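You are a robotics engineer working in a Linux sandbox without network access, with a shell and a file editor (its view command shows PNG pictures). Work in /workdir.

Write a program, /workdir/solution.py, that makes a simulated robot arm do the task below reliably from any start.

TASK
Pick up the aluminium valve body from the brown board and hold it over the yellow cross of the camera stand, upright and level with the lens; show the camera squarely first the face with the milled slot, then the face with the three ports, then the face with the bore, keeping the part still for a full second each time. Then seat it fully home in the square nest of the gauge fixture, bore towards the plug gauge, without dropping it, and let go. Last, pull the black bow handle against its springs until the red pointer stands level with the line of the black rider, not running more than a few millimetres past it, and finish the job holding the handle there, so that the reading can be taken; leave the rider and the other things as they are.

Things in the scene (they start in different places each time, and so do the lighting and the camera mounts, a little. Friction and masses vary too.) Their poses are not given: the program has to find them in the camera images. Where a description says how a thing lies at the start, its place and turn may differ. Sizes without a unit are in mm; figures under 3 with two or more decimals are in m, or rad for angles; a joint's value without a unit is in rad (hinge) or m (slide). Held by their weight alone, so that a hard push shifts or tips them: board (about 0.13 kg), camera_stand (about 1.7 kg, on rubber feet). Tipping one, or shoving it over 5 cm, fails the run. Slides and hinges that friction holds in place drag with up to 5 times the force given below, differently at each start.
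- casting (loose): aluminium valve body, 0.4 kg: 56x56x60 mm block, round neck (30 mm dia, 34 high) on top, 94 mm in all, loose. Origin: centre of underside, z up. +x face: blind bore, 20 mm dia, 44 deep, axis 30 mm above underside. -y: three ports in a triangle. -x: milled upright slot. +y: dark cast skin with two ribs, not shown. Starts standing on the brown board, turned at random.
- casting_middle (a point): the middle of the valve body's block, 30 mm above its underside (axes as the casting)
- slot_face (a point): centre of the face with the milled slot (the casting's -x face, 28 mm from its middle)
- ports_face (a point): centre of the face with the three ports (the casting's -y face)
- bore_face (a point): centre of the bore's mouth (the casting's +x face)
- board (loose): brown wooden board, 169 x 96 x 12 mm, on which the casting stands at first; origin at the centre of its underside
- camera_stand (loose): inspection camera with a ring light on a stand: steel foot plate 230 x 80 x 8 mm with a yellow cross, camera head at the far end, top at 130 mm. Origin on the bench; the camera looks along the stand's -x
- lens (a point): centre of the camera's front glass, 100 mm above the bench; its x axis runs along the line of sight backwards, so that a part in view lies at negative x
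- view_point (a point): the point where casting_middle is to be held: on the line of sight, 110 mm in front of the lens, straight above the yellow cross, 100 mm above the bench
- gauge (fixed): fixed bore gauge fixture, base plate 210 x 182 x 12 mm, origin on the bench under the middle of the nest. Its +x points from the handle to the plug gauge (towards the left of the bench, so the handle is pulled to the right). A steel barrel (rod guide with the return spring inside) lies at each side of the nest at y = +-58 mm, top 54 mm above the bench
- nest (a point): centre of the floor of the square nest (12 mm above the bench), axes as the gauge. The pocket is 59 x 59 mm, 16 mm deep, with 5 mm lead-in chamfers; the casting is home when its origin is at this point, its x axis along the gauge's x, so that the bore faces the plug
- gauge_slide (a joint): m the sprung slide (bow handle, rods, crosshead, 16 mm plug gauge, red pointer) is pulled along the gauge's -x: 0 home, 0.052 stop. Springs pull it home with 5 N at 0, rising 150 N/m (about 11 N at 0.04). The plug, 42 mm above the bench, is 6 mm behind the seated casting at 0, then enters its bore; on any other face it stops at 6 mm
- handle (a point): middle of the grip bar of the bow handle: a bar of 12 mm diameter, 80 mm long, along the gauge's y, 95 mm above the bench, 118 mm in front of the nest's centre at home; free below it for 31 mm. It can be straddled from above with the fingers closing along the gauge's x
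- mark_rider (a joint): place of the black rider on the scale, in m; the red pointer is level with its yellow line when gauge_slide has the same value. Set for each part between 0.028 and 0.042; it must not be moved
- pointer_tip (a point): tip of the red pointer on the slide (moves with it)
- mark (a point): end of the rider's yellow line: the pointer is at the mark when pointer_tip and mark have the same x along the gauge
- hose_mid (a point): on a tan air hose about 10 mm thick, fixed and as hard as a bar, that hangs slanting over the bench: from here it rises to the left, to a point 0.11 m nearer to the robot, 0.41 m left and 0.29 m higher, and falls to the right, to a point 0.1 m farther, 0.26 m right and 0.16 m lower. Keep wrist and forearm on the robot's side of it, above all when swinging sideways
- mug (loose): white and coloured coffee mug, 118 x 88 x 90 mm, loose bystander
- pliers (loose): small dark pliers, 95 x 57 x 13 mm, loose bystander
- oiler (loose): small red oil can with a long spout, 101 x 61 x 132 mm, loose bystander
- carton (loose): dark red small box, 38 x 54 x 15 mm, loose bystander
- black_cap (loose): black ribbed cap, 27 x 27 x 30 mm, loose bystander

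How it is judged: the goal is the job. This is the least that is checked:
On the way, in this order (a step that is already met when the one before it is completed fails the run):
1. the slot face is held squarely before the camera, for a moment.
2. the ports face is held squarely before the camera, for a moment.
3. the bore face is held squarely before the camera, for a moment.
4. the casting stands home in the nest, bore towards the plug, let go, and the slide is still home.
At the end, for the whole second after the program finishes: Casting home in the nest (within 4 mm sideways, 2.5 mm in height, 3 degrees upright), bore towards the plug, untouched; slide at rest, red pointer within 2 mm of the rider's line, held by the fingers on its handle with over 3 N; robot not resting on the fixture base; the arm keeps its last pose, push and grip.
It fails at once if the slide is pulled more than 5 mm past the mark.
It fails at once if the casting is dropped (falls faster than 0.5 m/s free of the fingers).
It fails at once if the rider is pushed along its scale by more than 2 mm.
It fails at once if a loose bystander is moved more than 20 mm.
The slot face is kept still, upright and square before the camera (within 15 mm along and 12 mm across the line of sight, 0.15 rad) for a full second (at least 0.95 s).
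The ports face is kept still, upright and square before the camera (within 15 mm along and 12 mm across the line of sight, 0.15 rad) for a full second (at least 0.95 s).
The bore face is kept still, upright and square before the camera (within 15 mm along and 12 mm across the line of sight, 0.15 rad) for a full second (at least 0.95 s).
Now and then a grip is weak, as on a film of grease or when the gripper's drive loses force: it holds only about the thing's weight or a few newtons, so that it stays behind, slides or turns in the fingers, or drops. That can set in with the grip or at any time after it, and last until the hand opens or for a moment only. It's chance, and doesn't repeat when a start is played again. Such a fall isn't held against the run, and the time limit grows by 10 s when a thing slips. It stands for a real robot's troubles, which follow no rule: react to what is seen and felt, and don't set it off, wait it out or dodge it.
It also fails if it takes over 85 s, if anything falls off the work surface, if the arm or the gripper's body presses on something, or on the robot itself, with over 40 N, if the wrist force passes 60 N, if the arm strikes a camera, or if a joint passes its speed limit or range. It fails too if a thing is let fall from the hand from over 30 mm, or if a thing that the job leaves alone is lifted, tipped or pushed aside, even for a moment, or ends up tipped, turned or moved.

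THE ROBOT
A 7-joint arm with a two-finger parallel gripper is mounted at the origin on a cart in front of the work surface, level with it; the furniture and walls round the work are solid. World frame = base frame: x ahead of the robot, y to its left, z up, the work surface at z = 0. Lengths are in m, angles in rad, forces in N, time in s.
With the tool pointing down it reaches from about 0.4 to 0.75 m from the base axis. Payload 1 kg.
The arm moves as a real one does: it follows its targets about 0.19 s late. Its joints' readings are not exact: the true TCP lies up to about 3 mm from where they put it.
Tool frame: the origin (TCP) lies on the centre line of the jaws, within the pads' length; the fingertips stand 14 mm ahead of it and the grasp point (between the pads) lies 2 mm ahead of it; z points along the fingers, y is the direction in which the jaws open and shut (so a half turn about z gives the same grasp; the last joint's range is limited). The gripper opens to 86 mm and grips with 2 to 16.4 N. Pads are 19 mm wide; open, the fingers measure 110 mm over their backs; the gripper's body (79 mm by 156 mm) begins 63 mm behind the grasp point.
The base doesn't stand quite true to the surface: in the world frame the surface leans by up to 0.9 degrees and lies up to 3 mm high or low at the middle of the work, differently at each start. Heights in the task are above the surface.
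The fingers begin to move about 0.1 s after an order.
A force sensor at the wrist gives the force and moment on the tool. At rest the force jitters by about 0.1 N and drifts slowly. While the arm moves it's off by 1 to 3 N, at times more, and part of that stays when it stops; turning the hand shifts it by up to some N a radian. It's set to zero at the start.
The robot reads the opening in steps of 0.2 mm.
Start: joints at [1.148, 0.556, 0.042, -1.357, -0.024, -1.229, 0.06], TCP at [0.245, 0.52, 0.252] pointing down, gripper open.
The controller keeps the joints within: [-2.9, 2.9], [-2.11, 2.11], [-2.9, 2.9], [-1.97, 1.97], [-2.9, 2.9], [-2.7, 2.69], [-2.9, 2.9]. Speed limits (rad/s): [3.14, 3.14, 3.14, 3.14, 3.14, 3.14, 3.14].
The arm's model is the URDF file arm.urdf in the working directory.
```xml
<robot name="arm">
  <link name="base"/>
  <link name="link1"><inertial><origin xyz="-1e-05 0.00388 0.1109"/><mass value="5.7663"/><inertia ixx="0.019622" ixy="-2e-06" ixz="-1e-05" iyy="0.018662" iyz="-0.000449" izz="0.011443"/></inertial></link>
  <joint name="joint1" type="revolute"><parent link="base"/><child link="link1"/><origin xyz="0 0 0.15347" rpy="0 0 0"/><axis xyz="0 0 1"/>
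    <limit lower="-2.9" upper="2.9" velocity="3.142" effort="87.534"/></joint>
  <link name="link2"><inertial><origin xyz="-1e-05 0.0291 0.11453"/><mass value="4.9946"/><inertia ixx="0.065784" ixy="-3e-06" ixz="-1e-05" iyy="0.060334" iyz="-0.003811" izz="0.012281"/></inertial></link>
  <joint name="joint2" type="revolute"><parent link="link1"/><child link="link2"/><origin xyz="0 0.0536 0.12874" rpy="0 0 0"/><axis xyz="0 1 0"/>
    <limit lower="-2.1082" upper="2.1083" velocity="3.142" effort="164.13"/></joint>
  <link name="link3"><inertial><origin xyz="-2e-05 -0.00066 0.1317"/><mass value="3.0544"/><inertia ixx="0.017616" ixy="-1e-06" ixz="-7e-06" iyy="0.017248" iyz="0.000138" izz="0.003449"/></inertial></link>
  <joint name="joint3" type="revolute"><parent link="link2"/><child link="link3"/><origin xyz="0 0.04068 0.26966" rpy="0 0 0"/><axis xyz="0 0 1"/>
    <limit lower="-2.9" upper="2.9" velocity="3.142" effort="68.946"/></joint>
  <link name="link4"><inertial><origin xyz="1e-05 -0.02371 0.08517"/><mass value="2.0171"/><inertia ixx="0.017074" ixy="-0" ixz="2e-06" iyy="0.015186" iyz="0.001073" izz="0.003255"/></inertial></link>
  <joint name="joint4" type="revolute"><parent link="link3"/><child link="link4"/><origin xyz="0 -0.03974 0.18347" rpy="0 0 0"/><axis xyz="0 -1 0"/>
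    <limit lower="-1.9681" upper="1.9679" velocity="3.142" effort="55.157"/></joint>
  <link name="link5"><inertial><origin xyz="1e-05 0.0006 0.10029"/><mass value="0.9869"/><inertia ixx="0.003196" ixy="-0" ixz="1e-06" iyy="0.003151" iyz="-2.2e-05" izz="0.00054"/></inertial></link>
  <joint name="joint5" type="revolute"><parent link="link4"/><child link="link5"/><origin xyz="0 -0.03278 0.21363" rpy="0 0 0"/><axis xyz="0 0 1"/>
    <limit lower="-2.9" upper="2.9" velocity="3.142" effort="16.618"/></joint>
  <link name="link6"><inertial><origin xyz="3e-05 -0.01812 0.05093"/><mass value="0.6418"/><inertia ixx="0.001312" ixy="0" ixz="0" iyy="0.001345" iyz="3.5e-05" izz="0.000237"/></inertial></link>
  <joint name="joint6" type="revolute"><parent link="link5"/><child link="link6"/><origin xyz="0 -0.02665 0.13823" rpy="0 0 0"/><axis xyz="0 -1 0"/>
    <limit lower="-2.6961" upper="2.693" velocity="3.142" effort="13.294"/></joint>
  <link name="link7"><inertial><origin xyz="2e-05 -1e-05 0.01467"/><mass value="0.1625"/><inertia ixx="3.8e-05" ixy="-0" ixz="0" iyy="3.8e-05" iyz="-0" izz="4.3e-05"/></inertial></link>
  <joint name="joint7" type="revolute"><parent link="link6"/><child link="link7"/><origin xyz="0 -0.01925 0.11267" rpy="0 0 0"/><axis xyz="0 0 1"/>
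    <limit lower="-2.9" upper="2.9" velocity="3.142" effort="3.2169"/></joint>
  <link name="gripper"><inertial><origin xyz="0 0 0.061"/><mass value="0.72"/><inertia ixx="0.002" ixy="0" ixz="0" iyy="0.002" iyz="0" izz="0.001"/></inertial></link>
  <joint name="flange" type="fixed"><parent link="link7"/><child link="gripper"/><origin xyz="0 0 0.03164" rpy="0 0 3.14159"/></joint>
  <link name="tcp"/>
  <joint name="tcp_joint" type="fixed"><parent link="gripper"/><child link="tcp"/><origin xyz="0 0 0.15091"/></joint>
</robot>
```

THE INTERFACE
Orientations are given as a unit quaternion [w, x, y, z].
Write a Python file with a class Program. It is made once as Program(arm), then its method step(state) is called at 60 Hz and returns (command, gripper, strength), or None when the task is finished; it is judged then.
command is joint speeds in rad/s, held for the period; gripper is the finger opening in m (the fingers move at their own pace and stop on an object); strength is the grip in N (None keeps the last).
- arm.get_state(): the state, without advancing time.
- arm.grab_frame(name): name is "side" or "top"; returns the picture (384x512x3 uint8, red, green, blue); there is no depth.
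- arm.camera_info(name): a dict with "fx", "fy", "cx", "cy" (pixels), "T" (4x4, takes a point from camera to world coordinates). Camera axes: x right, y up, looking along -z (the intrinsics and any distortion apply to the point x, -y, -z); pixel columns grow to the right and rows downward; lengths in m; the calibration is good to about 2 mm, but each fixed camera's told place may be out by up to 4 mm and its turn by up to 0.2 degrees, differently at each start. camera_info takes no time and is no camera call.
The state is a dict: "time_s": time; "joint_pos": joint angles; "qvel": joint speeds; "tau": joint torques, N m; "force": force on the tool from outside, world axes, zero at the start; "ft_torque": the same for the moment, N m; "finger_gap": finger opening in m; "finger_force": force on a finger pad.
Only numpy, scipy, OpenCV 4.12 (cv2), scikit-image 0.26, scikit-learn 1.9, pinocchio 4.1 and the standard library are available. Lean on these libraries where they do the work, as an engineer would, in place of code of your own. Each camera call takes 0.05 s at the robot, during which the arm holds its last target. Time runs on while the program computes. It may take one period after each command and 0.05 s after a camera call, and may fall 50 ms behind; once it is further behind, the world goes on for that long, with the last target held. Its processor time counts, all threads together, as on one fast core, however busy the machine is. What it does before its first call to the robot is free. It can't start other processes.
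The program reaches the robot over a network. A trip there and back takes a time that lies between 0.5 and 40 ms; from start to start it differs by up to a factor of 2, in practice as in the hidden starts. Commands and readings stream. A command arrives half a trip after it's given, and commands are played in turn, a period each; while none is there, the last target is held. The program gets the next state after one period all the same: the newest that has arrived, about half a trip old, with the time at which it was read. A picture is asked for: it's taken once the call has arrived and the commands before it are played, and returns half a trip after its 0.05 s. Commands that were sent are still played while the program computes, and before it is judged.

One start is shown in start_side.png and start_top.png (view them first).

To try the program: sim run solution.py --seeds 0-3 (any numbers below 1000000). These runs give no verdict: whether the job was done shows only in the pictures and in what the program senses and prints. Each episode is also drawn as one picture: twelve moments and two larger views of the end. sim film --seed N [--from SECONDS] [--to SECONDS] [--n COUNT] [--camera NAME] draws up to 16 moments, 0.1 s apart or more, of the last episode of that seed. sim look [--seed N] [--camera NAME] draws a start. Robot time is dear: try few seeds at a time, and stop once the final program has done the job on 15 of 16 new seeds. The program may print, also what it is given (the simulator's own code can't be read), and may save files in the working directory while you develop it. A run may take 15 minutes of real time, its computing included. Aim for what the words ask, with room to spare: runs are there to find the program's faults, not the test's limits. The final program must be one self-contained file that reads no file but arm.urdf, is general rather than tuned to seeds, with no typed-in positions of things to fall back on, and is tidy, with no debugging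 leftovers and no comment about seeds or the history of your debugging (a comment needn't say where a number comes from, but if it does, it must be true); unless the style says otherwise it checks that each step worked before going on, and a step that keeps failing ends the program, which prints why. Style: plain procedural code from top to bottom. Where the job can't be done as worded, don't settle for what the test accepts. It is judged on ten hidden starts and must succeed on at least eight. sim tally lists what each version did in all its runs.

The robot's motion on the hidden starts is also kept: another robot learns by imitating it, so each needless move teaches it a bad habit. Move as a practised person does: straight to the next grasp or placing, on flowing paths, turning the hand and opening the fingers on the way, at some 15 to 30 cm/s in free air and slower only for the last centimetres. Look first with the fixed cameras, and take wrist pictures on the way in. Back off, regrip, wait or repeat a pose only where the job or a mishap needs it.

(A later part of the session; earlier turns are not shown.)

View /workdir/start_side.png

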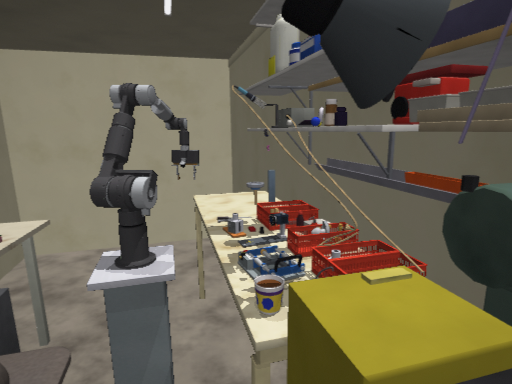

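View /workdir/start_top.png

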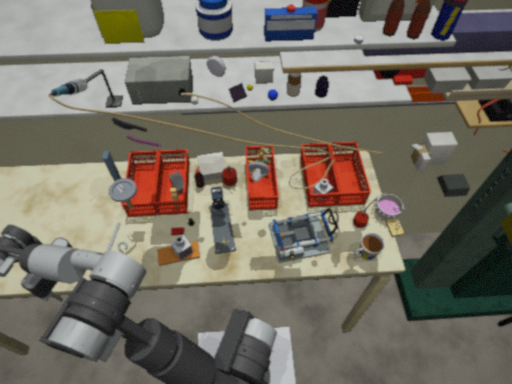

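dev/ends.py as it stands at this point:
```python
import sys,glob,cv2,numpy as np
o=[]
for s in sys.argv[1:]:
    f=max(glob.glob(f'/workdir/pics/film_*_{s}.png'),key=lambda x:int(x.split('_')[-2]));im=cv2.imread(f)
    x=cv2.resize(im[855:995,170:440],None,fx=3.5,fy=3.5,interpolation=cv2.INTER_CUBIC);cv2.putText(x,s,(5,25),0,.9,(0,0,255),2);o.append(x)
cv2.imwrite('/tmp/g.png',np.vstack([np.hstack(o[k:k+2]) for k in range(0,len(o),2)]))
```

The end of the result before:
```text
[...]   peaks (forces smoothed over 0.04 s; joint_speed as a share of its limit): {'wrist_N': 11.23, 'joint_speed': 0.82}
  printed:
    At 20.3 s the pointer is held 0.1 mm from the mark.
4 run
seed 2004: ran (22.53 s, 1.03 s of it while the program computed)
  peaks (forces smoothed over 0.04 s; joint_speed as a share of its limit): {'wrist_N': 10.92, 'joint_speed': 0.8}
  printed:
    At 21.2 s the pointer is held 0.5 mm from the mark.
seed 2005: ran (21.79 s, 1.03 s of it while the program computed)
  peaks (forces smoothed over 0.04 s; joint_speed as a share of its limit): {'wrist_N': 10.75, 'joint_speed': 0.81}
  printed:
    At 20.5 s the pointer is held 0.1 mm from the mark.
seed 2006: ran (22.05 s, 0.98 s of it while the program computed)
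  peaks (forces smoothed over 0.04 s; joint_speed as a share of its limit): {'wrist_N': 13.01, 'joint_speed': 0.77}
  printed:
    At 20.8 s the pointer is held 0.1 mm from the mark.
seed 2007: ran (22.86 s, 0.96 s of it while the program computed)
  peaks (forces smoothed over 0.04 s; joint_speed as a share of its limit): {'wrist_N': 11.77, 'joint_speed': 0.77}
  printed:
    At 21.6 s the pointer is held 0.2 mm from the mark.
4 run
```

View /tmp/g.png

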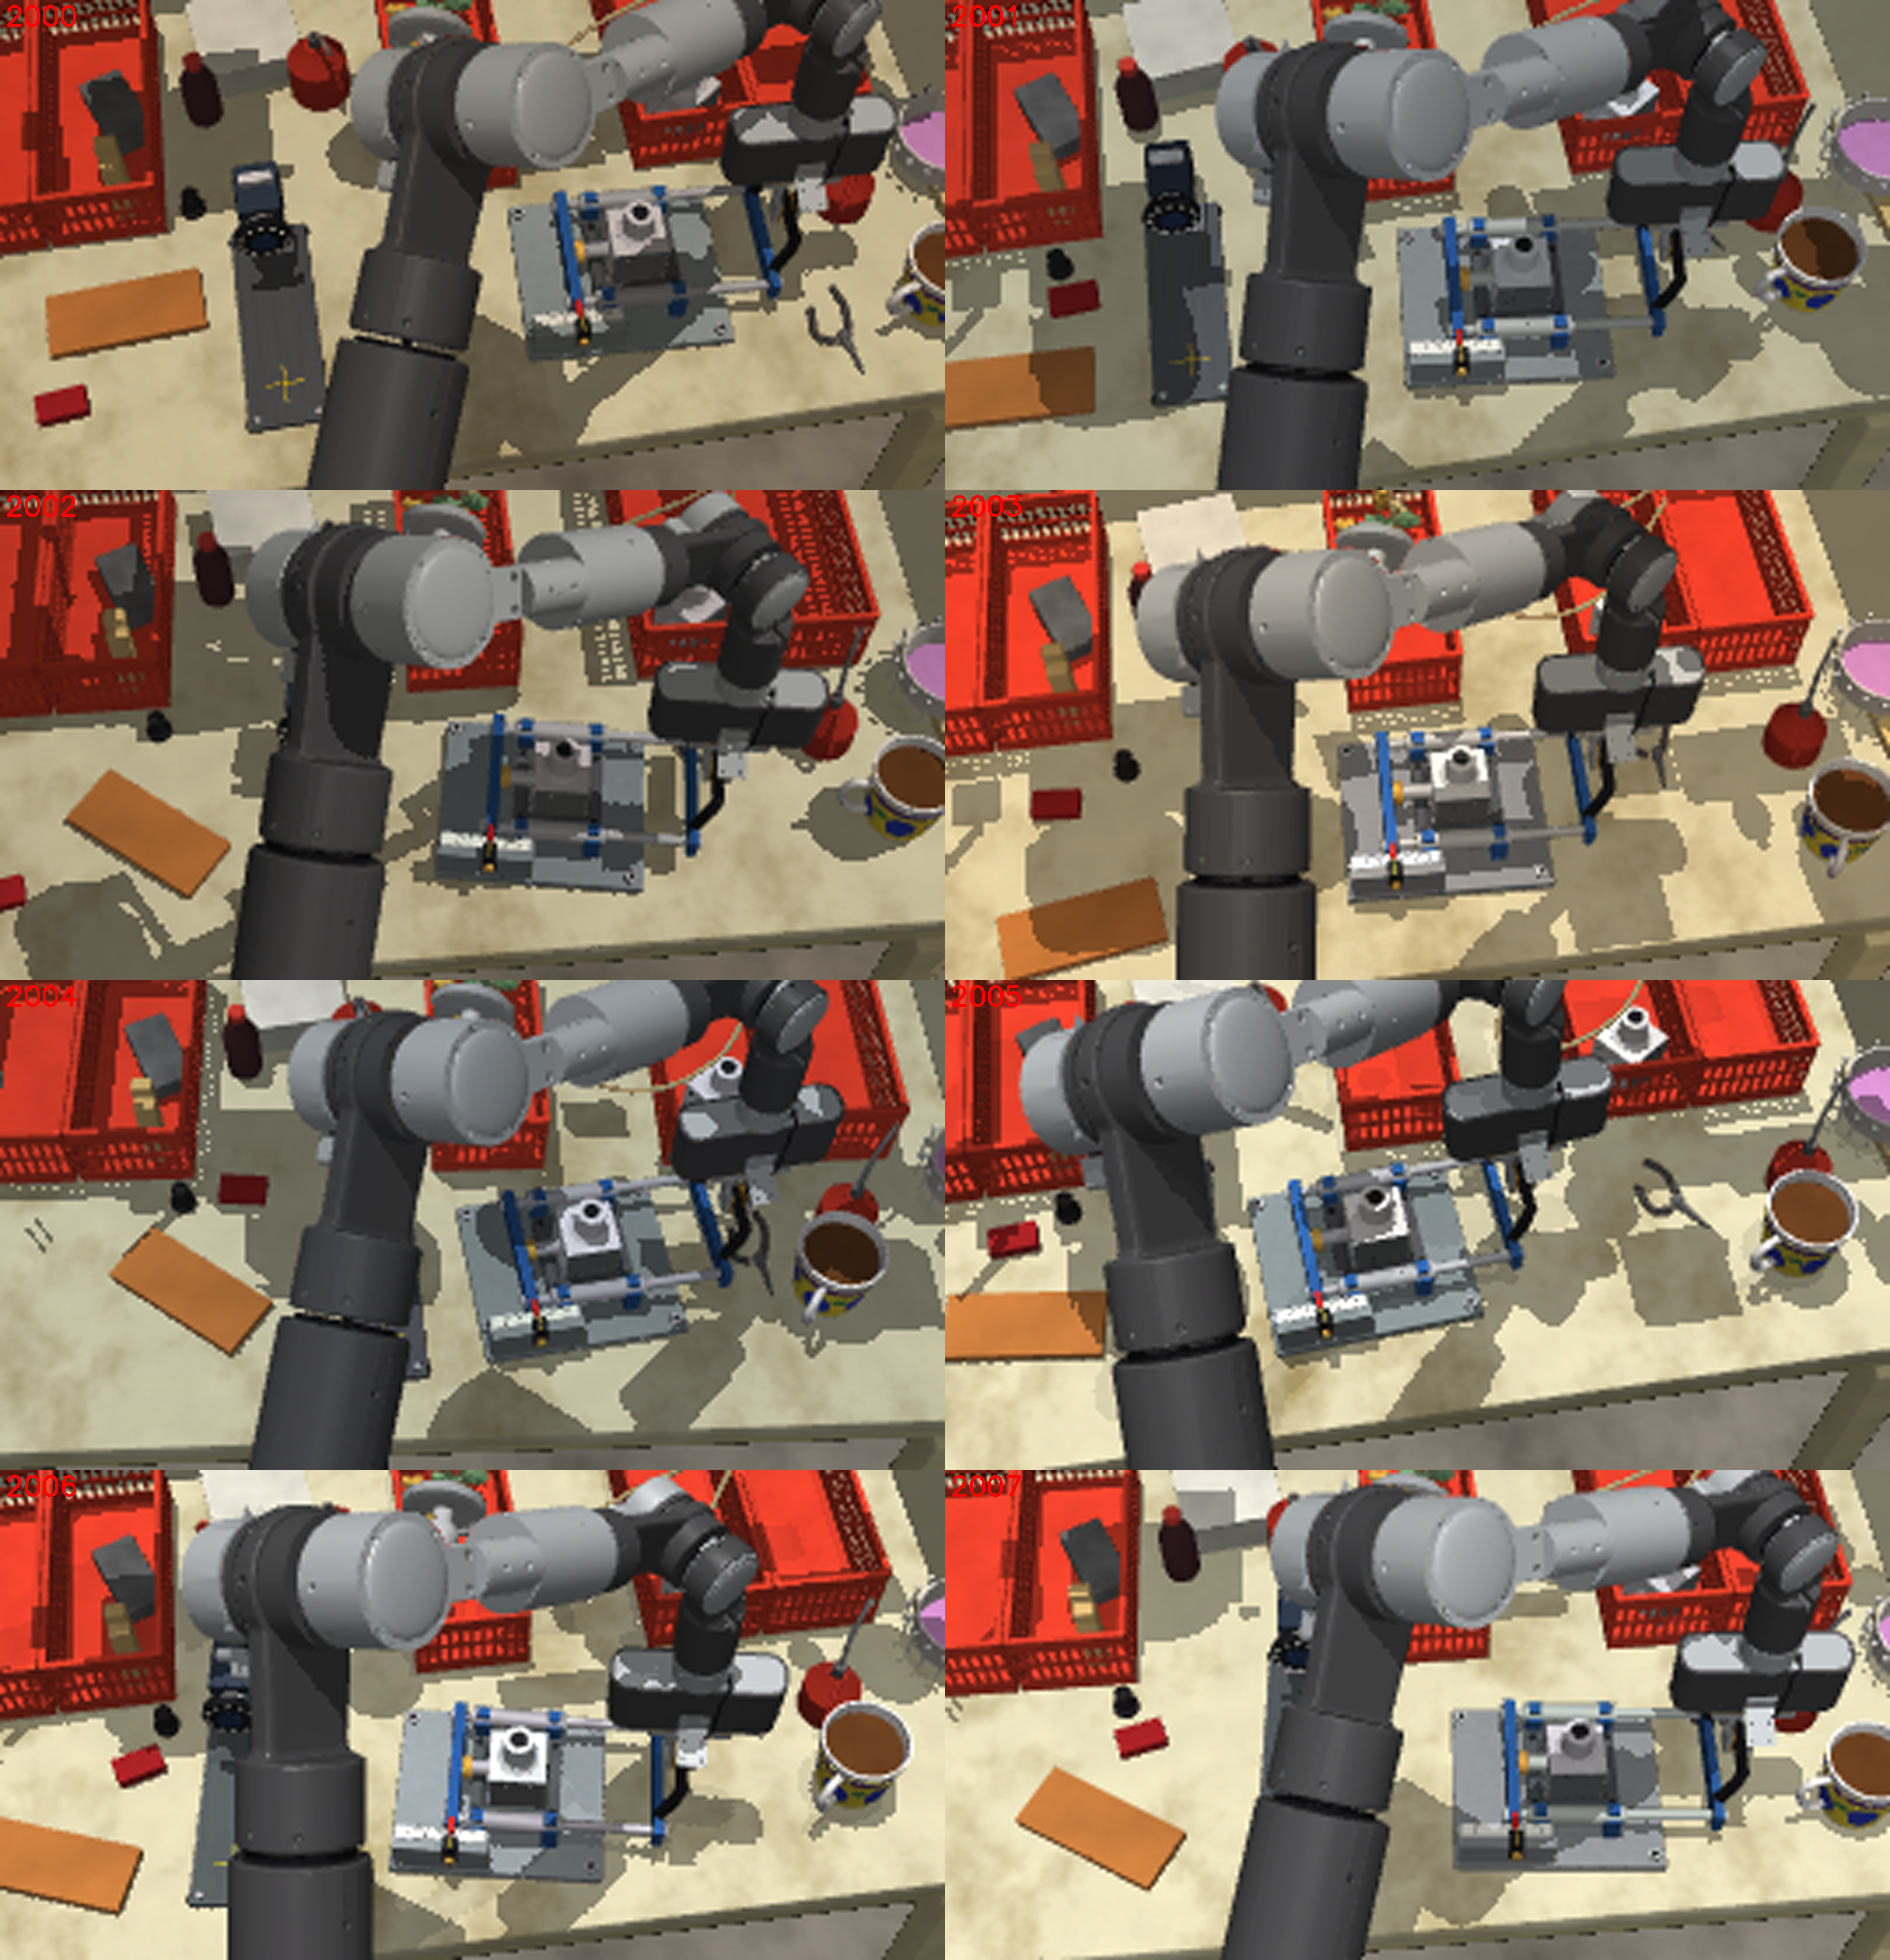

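```bash
cd /workdir && export OMP_NUM_THREADS=1 OPENBLAS_NUM_THREADS=1 && sim run solution.py --seeds 2008-2011 | grep -v drawn && sim run solution.py --seeds 2012-2015 | grep -v drawn && python dev/ends.py 2008 2009 2010 2011 2012 2013 2014 2015; sim tally | tail -4; sim film --seed 2007 --from 6 --to 13.5 --n 16 --camera side
```

View /tmp/g.png

```text
seed 2008: ran (24.55 s, 1.17 s of it while the program computed)
  peaks (forces smoothed over 0.04 s; joint_speed as a share of its limit): {'wrist_N': 12.9, 'joint_speed': 0.79}
  printed:
    At 23.2 s the pointer is held 0.4 mm from the mark.
seed 2009: ran (22.66 s, 1.17 s of it while the program computed)
  peaks (forces smoothed over 0.04 s; joint_speed as a share of its limit): {'wrist_N': 10.11, 'joint_speed': 0.78}
  printed:
    At 21.4 s the pointer is held 0.0 mm from the mark.
seed 2010: ran (22.31 s, 1.03 s of it while the program computed)
  peaks (forces smoothed over 0.04 s; joint_speed as a share of its limit): {'wrist_N': 12.11, 'joint_speed': 0.66}
  printed:
    At 21.0 s the pointer is held 0.0 mm from the mark.
seed 2011: ran (23.18 s, 1.06 s of it while the program computed)
  peaks (forces smoothed over 0.04 s; joint_speed as a share of its limit): {'wrist_N': 11.95, 'joint_speed': 0.65}
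  printed:
    At 21.9 s the pointer is held 0.3 mm from the mark.
4 run
seed 2012: ran (22.38 s, 1.1 s of it while the program computed)
  peaks (forces smoothed over 0.04 s; joint_speed as a share of its limit): {'wrist_N': 10.88, 'joint_speed': 0.73}
  printed:
    At 21.1 s the pointer is held 0.1 mm from the mark.
seed 2013: ran (22.55 s, 1.09 s of it while the program computed)
  peaks (forces smoothed over 0.04 s; joint_speed as a share of its limit): {'wrist_N': 11.0, 'joint_speed': 0.81}
  printed:
    At 21.2 s the pointer is held 0.2 mm from the mark.
seed 2014: ran (22.37 s, 1.12 s of it while the program computed)
  peaks (forces smoothed over 0.04 s; joint_speed as a share of its limit): {'wrist_N': 10.82, 'joint_speed': 0.65}
  printed:
    At 21.1 s the pointer is held 0.0 mm from the mark.
seed 2015: ran (24.27 s, 1.16 s of it while the program computed)
  peaks (forces smoothed over 0.04 s; joint_speed as a share of its limit): {'wrist_N': 21.13, 'joint_speed': 0.65}
  printed:
    At 23.0 s the pointer is held 0.2 mm from the mark.
4 run
version 12, dev/fault.py: 10 runs, on seeds 34-38,40-42; peak wrist force 21 N, highest fall 44 mm, largest shift of a thing to be left alone 17 mm
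version 13, solution.py: 12 runs, on seeds 1000-1011; peak wrist force 16 N, highest fall 0 mm, largest shift of a thing to be left alone 0 mm
version 14, dev/wrap.py: 4 runs, on seeds 1004,1007-1008,1011; peak wrist force 12 N, highest fall 0 mm, largest shift of a thing to be left alone 0 mm
version 15, solution.py as it stands: 16 runs, on seeds 2000-2015; peak wrist force 21 N, highest fall 1 mm, largest shift of a thing to be left alone 0 mm
picture: /workdir/pics/part_2_2007.png
```

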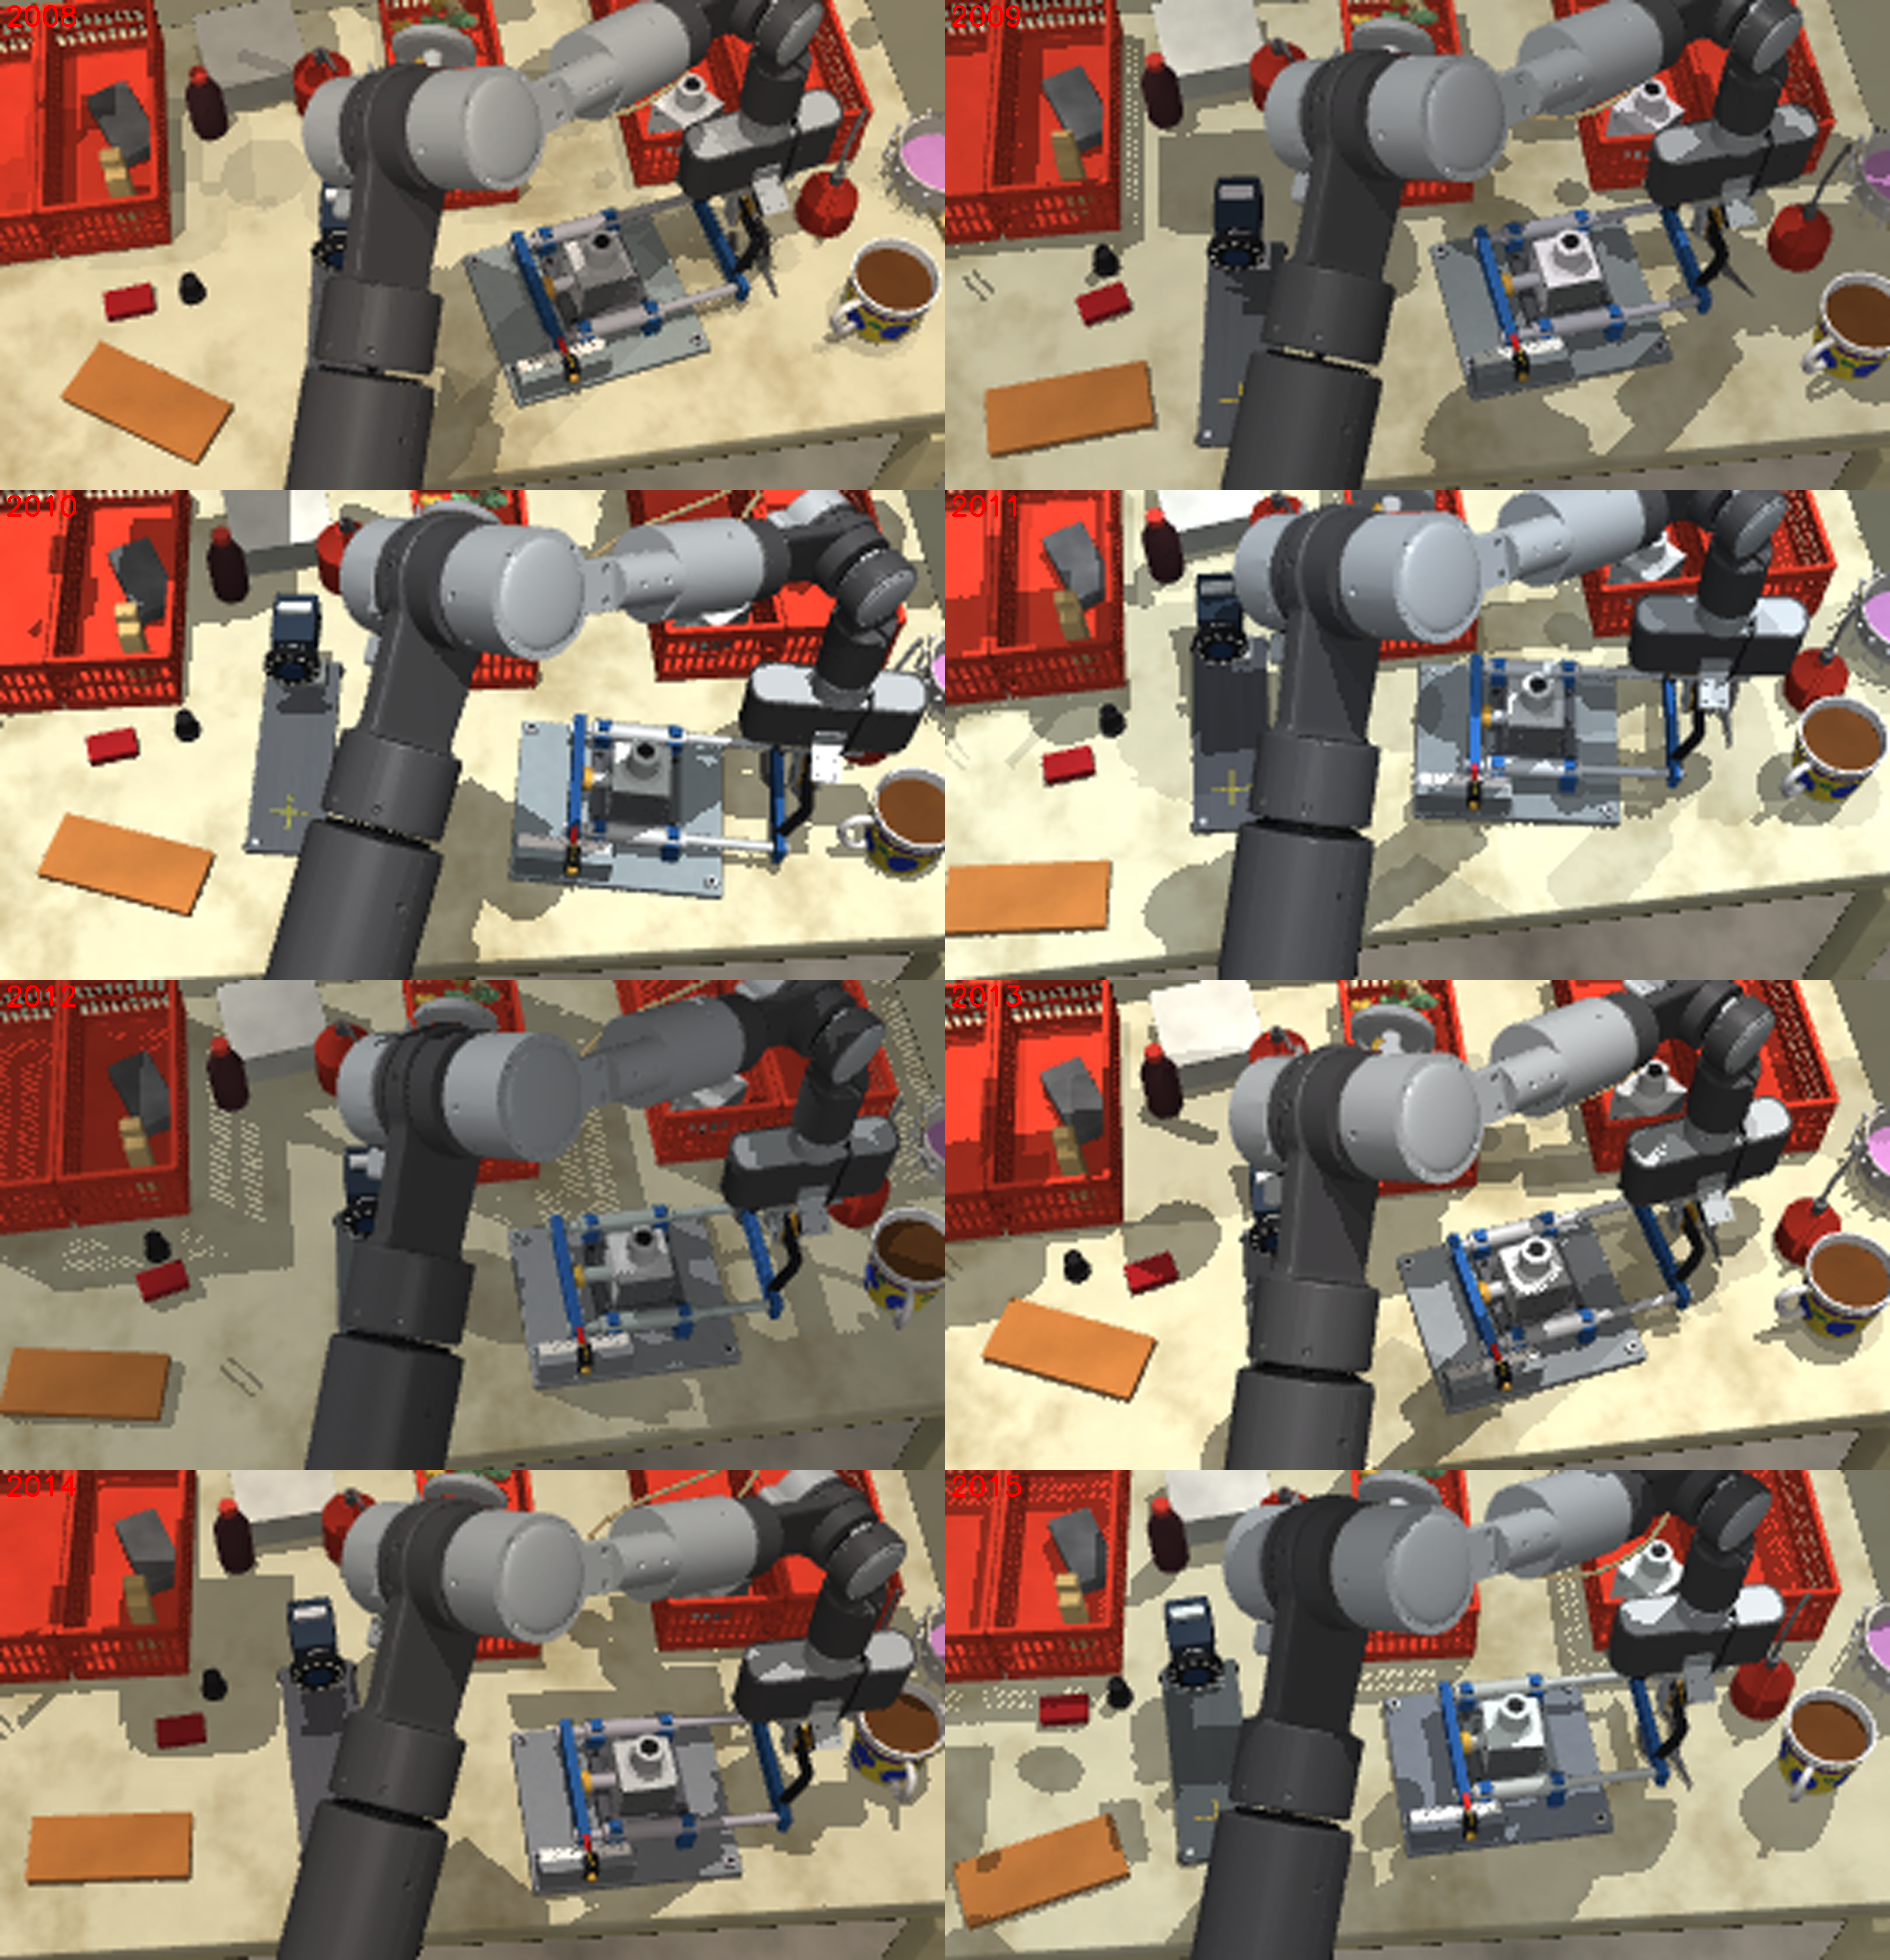

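```bash
cd /workdir && export OMP_NUM_THREADS=1 && sim film --seed 2015 --from 5 --to 20 --n 16 --camera side; sim film --seed 2008 --from 5 --to 20 --n 16 --camera side; python - <<'E'
import cv2,glob,numpy as np
o=[]
for s in (2007,2008,2015):
    f=sorted(glob.glob(f'/workdir/pics/part_*_{s}.png'))[-1];im=cv2.imread(f);print(f,im.shape)
    w=400 if im.shape[1]==1200 and im.shape[0]>1000 else 300;h=w*3//4;c=im.shape[1]//w;k=w/400;row=[]
    for i in range(16):
        t=im[(i//c)*h:(i//c+1)*h,(i%c)*w:(i%c+1)*w]
        x=cv2.resize(t[int(135*k):int(220*k),int(155*k):int(230*k)],(230,260),interpolation=cv2.INTER_CUBIC);x[:14,:75]=t[:14,:75];row.append(x)
    o+=[np.hstack(row[:8]),np.hstack(row[8:])]
cv2.imwrite('/tmp/g.png',np.vstack(o))
E
```

View /tmp/g.png

```text
picture: /workdir/pics/part_3_2015.png
picture: /workdir/pics/part_4_2008.png
/workdir/pics/part_2_2007.png (900, 1200, 3)
/workdir/pics/part_4_2008.png (900, 1200, 3)
/workdir/pics/part_3_2015.png (900, 1200, 3)
```

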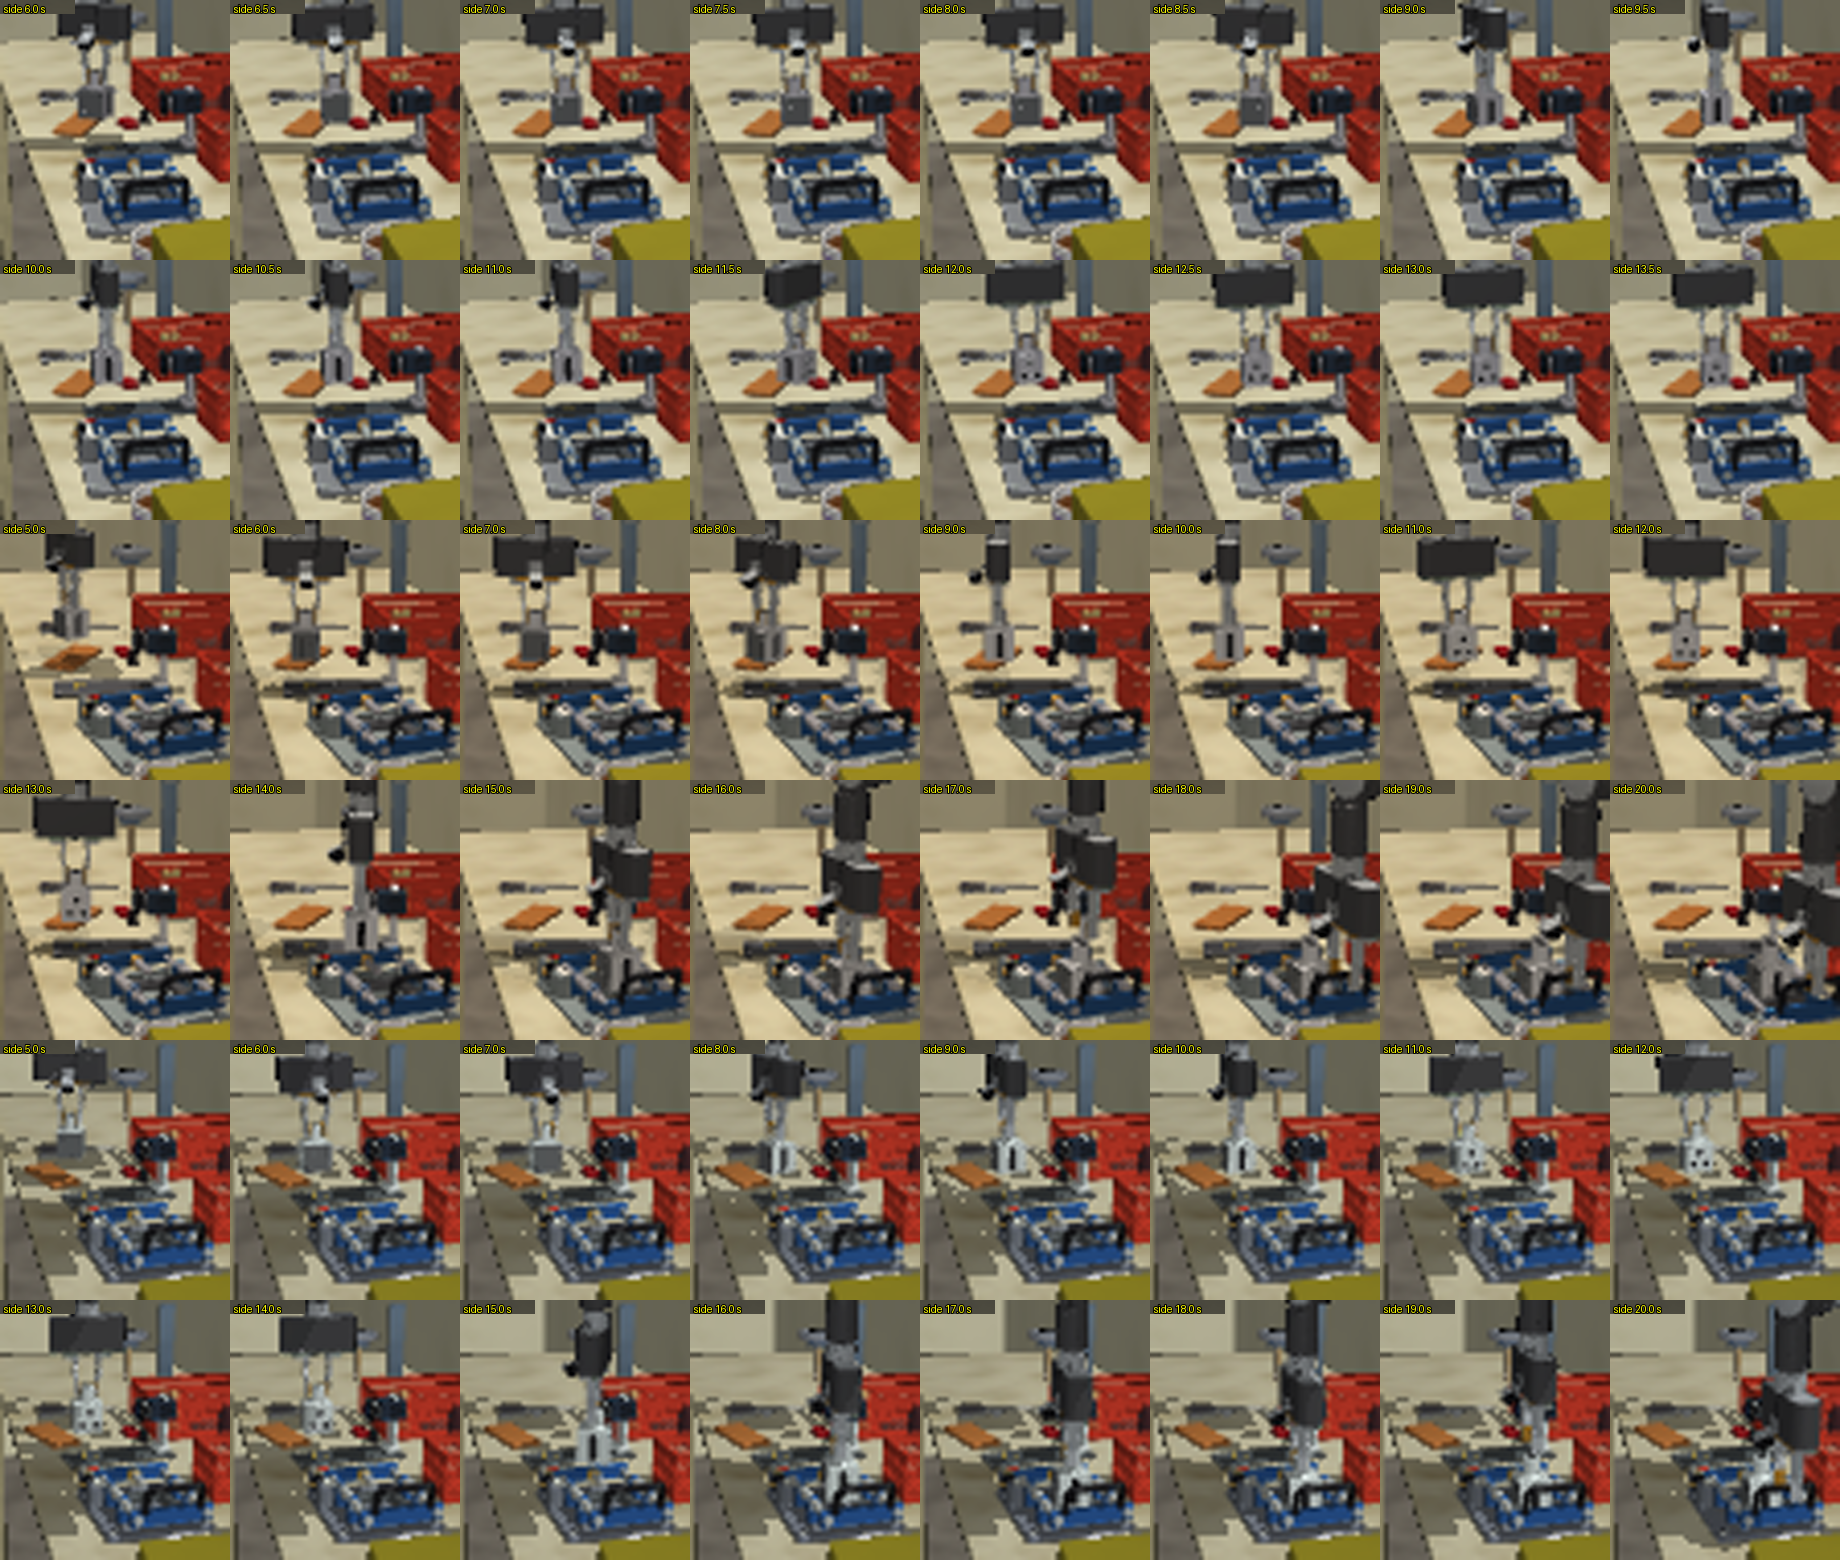

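```bash
cd /workdir && sim tally; grep -n -i -E "seed|debug|dbg|todo|open\(|pickle" solution.py; grep -n "print(\|^import\|^from" solution.py
```

```text
versions 1-3: 25 runs
version 4, dev/grab.py: 40 runs, on seeds 24-63; peak wrist force 1 N, highest fall 0 mm, largest shift of a thing to be left alone 0 mm
version 5, dev/wrap.py: 5 runs, on seeds 0-3; peak wrist force 15 N, highest fall 0 mm, largest shift of a thing to be left alone 0 mm
version 6, dev/fault.py: 1 runs, on seeds 4; peak wrist force 13 N, highest fall 44 mm, largest shift of a thing to be left alone 0 mm
version 7, dev/probe.py: 8 runs, on seeds 5-12; peak wrist force 13 N, highest fall 0 mm, largest shift of a thing to be left alone 0 mm
version 8, dev/fault.py: 16 runs, on seeds 13-20,24-26; peak wrist force 41 N, highest fall 54 mm, largest shift of a thing to be left alone 0 mm
version 9, dev/wrap.py: 5 runs, on seeds 21-23,39,58; peak wrist force 12 N, highest fall 0 mm, largest shift of a thing to be left alone 0 mm
version 10, dev/fault.py: 3 runs, on seeds 27-29; peak wrist force 12 N, highest fall 53 mm, largest shift of a thing to be left alone 0 mm
version 11, dev/fault.py: 4 runs, on seeds 30-33; peak wrist force 24 N, highest fall 8 mm, largest shift of a thing to be left alone 0 mm
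version 12, dev/fault.py: 10 runs, on seeds 34-38,40-42; peak wrist force 21 N, highest fall 44 mm, largest shift of a thing to be left alone 17 mm
version 13, solution.py: 12 runs, on seeds 1000-1011; peak wrist force 16 N, highest fall 0 mm, largest shift of a thing to be left alone 0 mm
version 14, dev/wrap.py: 4 runs, on seeds 1004,1007-1008,1011; peak wrist force 12 N, highest fall 0 mm, largest shift of a thing to be left alone 0 mm
version 15, solution.py as it stands: 16 runs, on seeds 2000-2015; peak wrist force 21 N, highest fall 1 mm, largest shift of a thing to be left alone 0 mm
7:import os
8:from collections import deque
9:from types import SimpleNamespace
11:import cv2
12:import numpy as np
13:import pinocchio as pin
14:from scipy.optimize import least_squares
711:    print(f"At {robot.state['time_s']:.1f} s {event}.")
1171:        print(f"Stopped: {failure}.")
```

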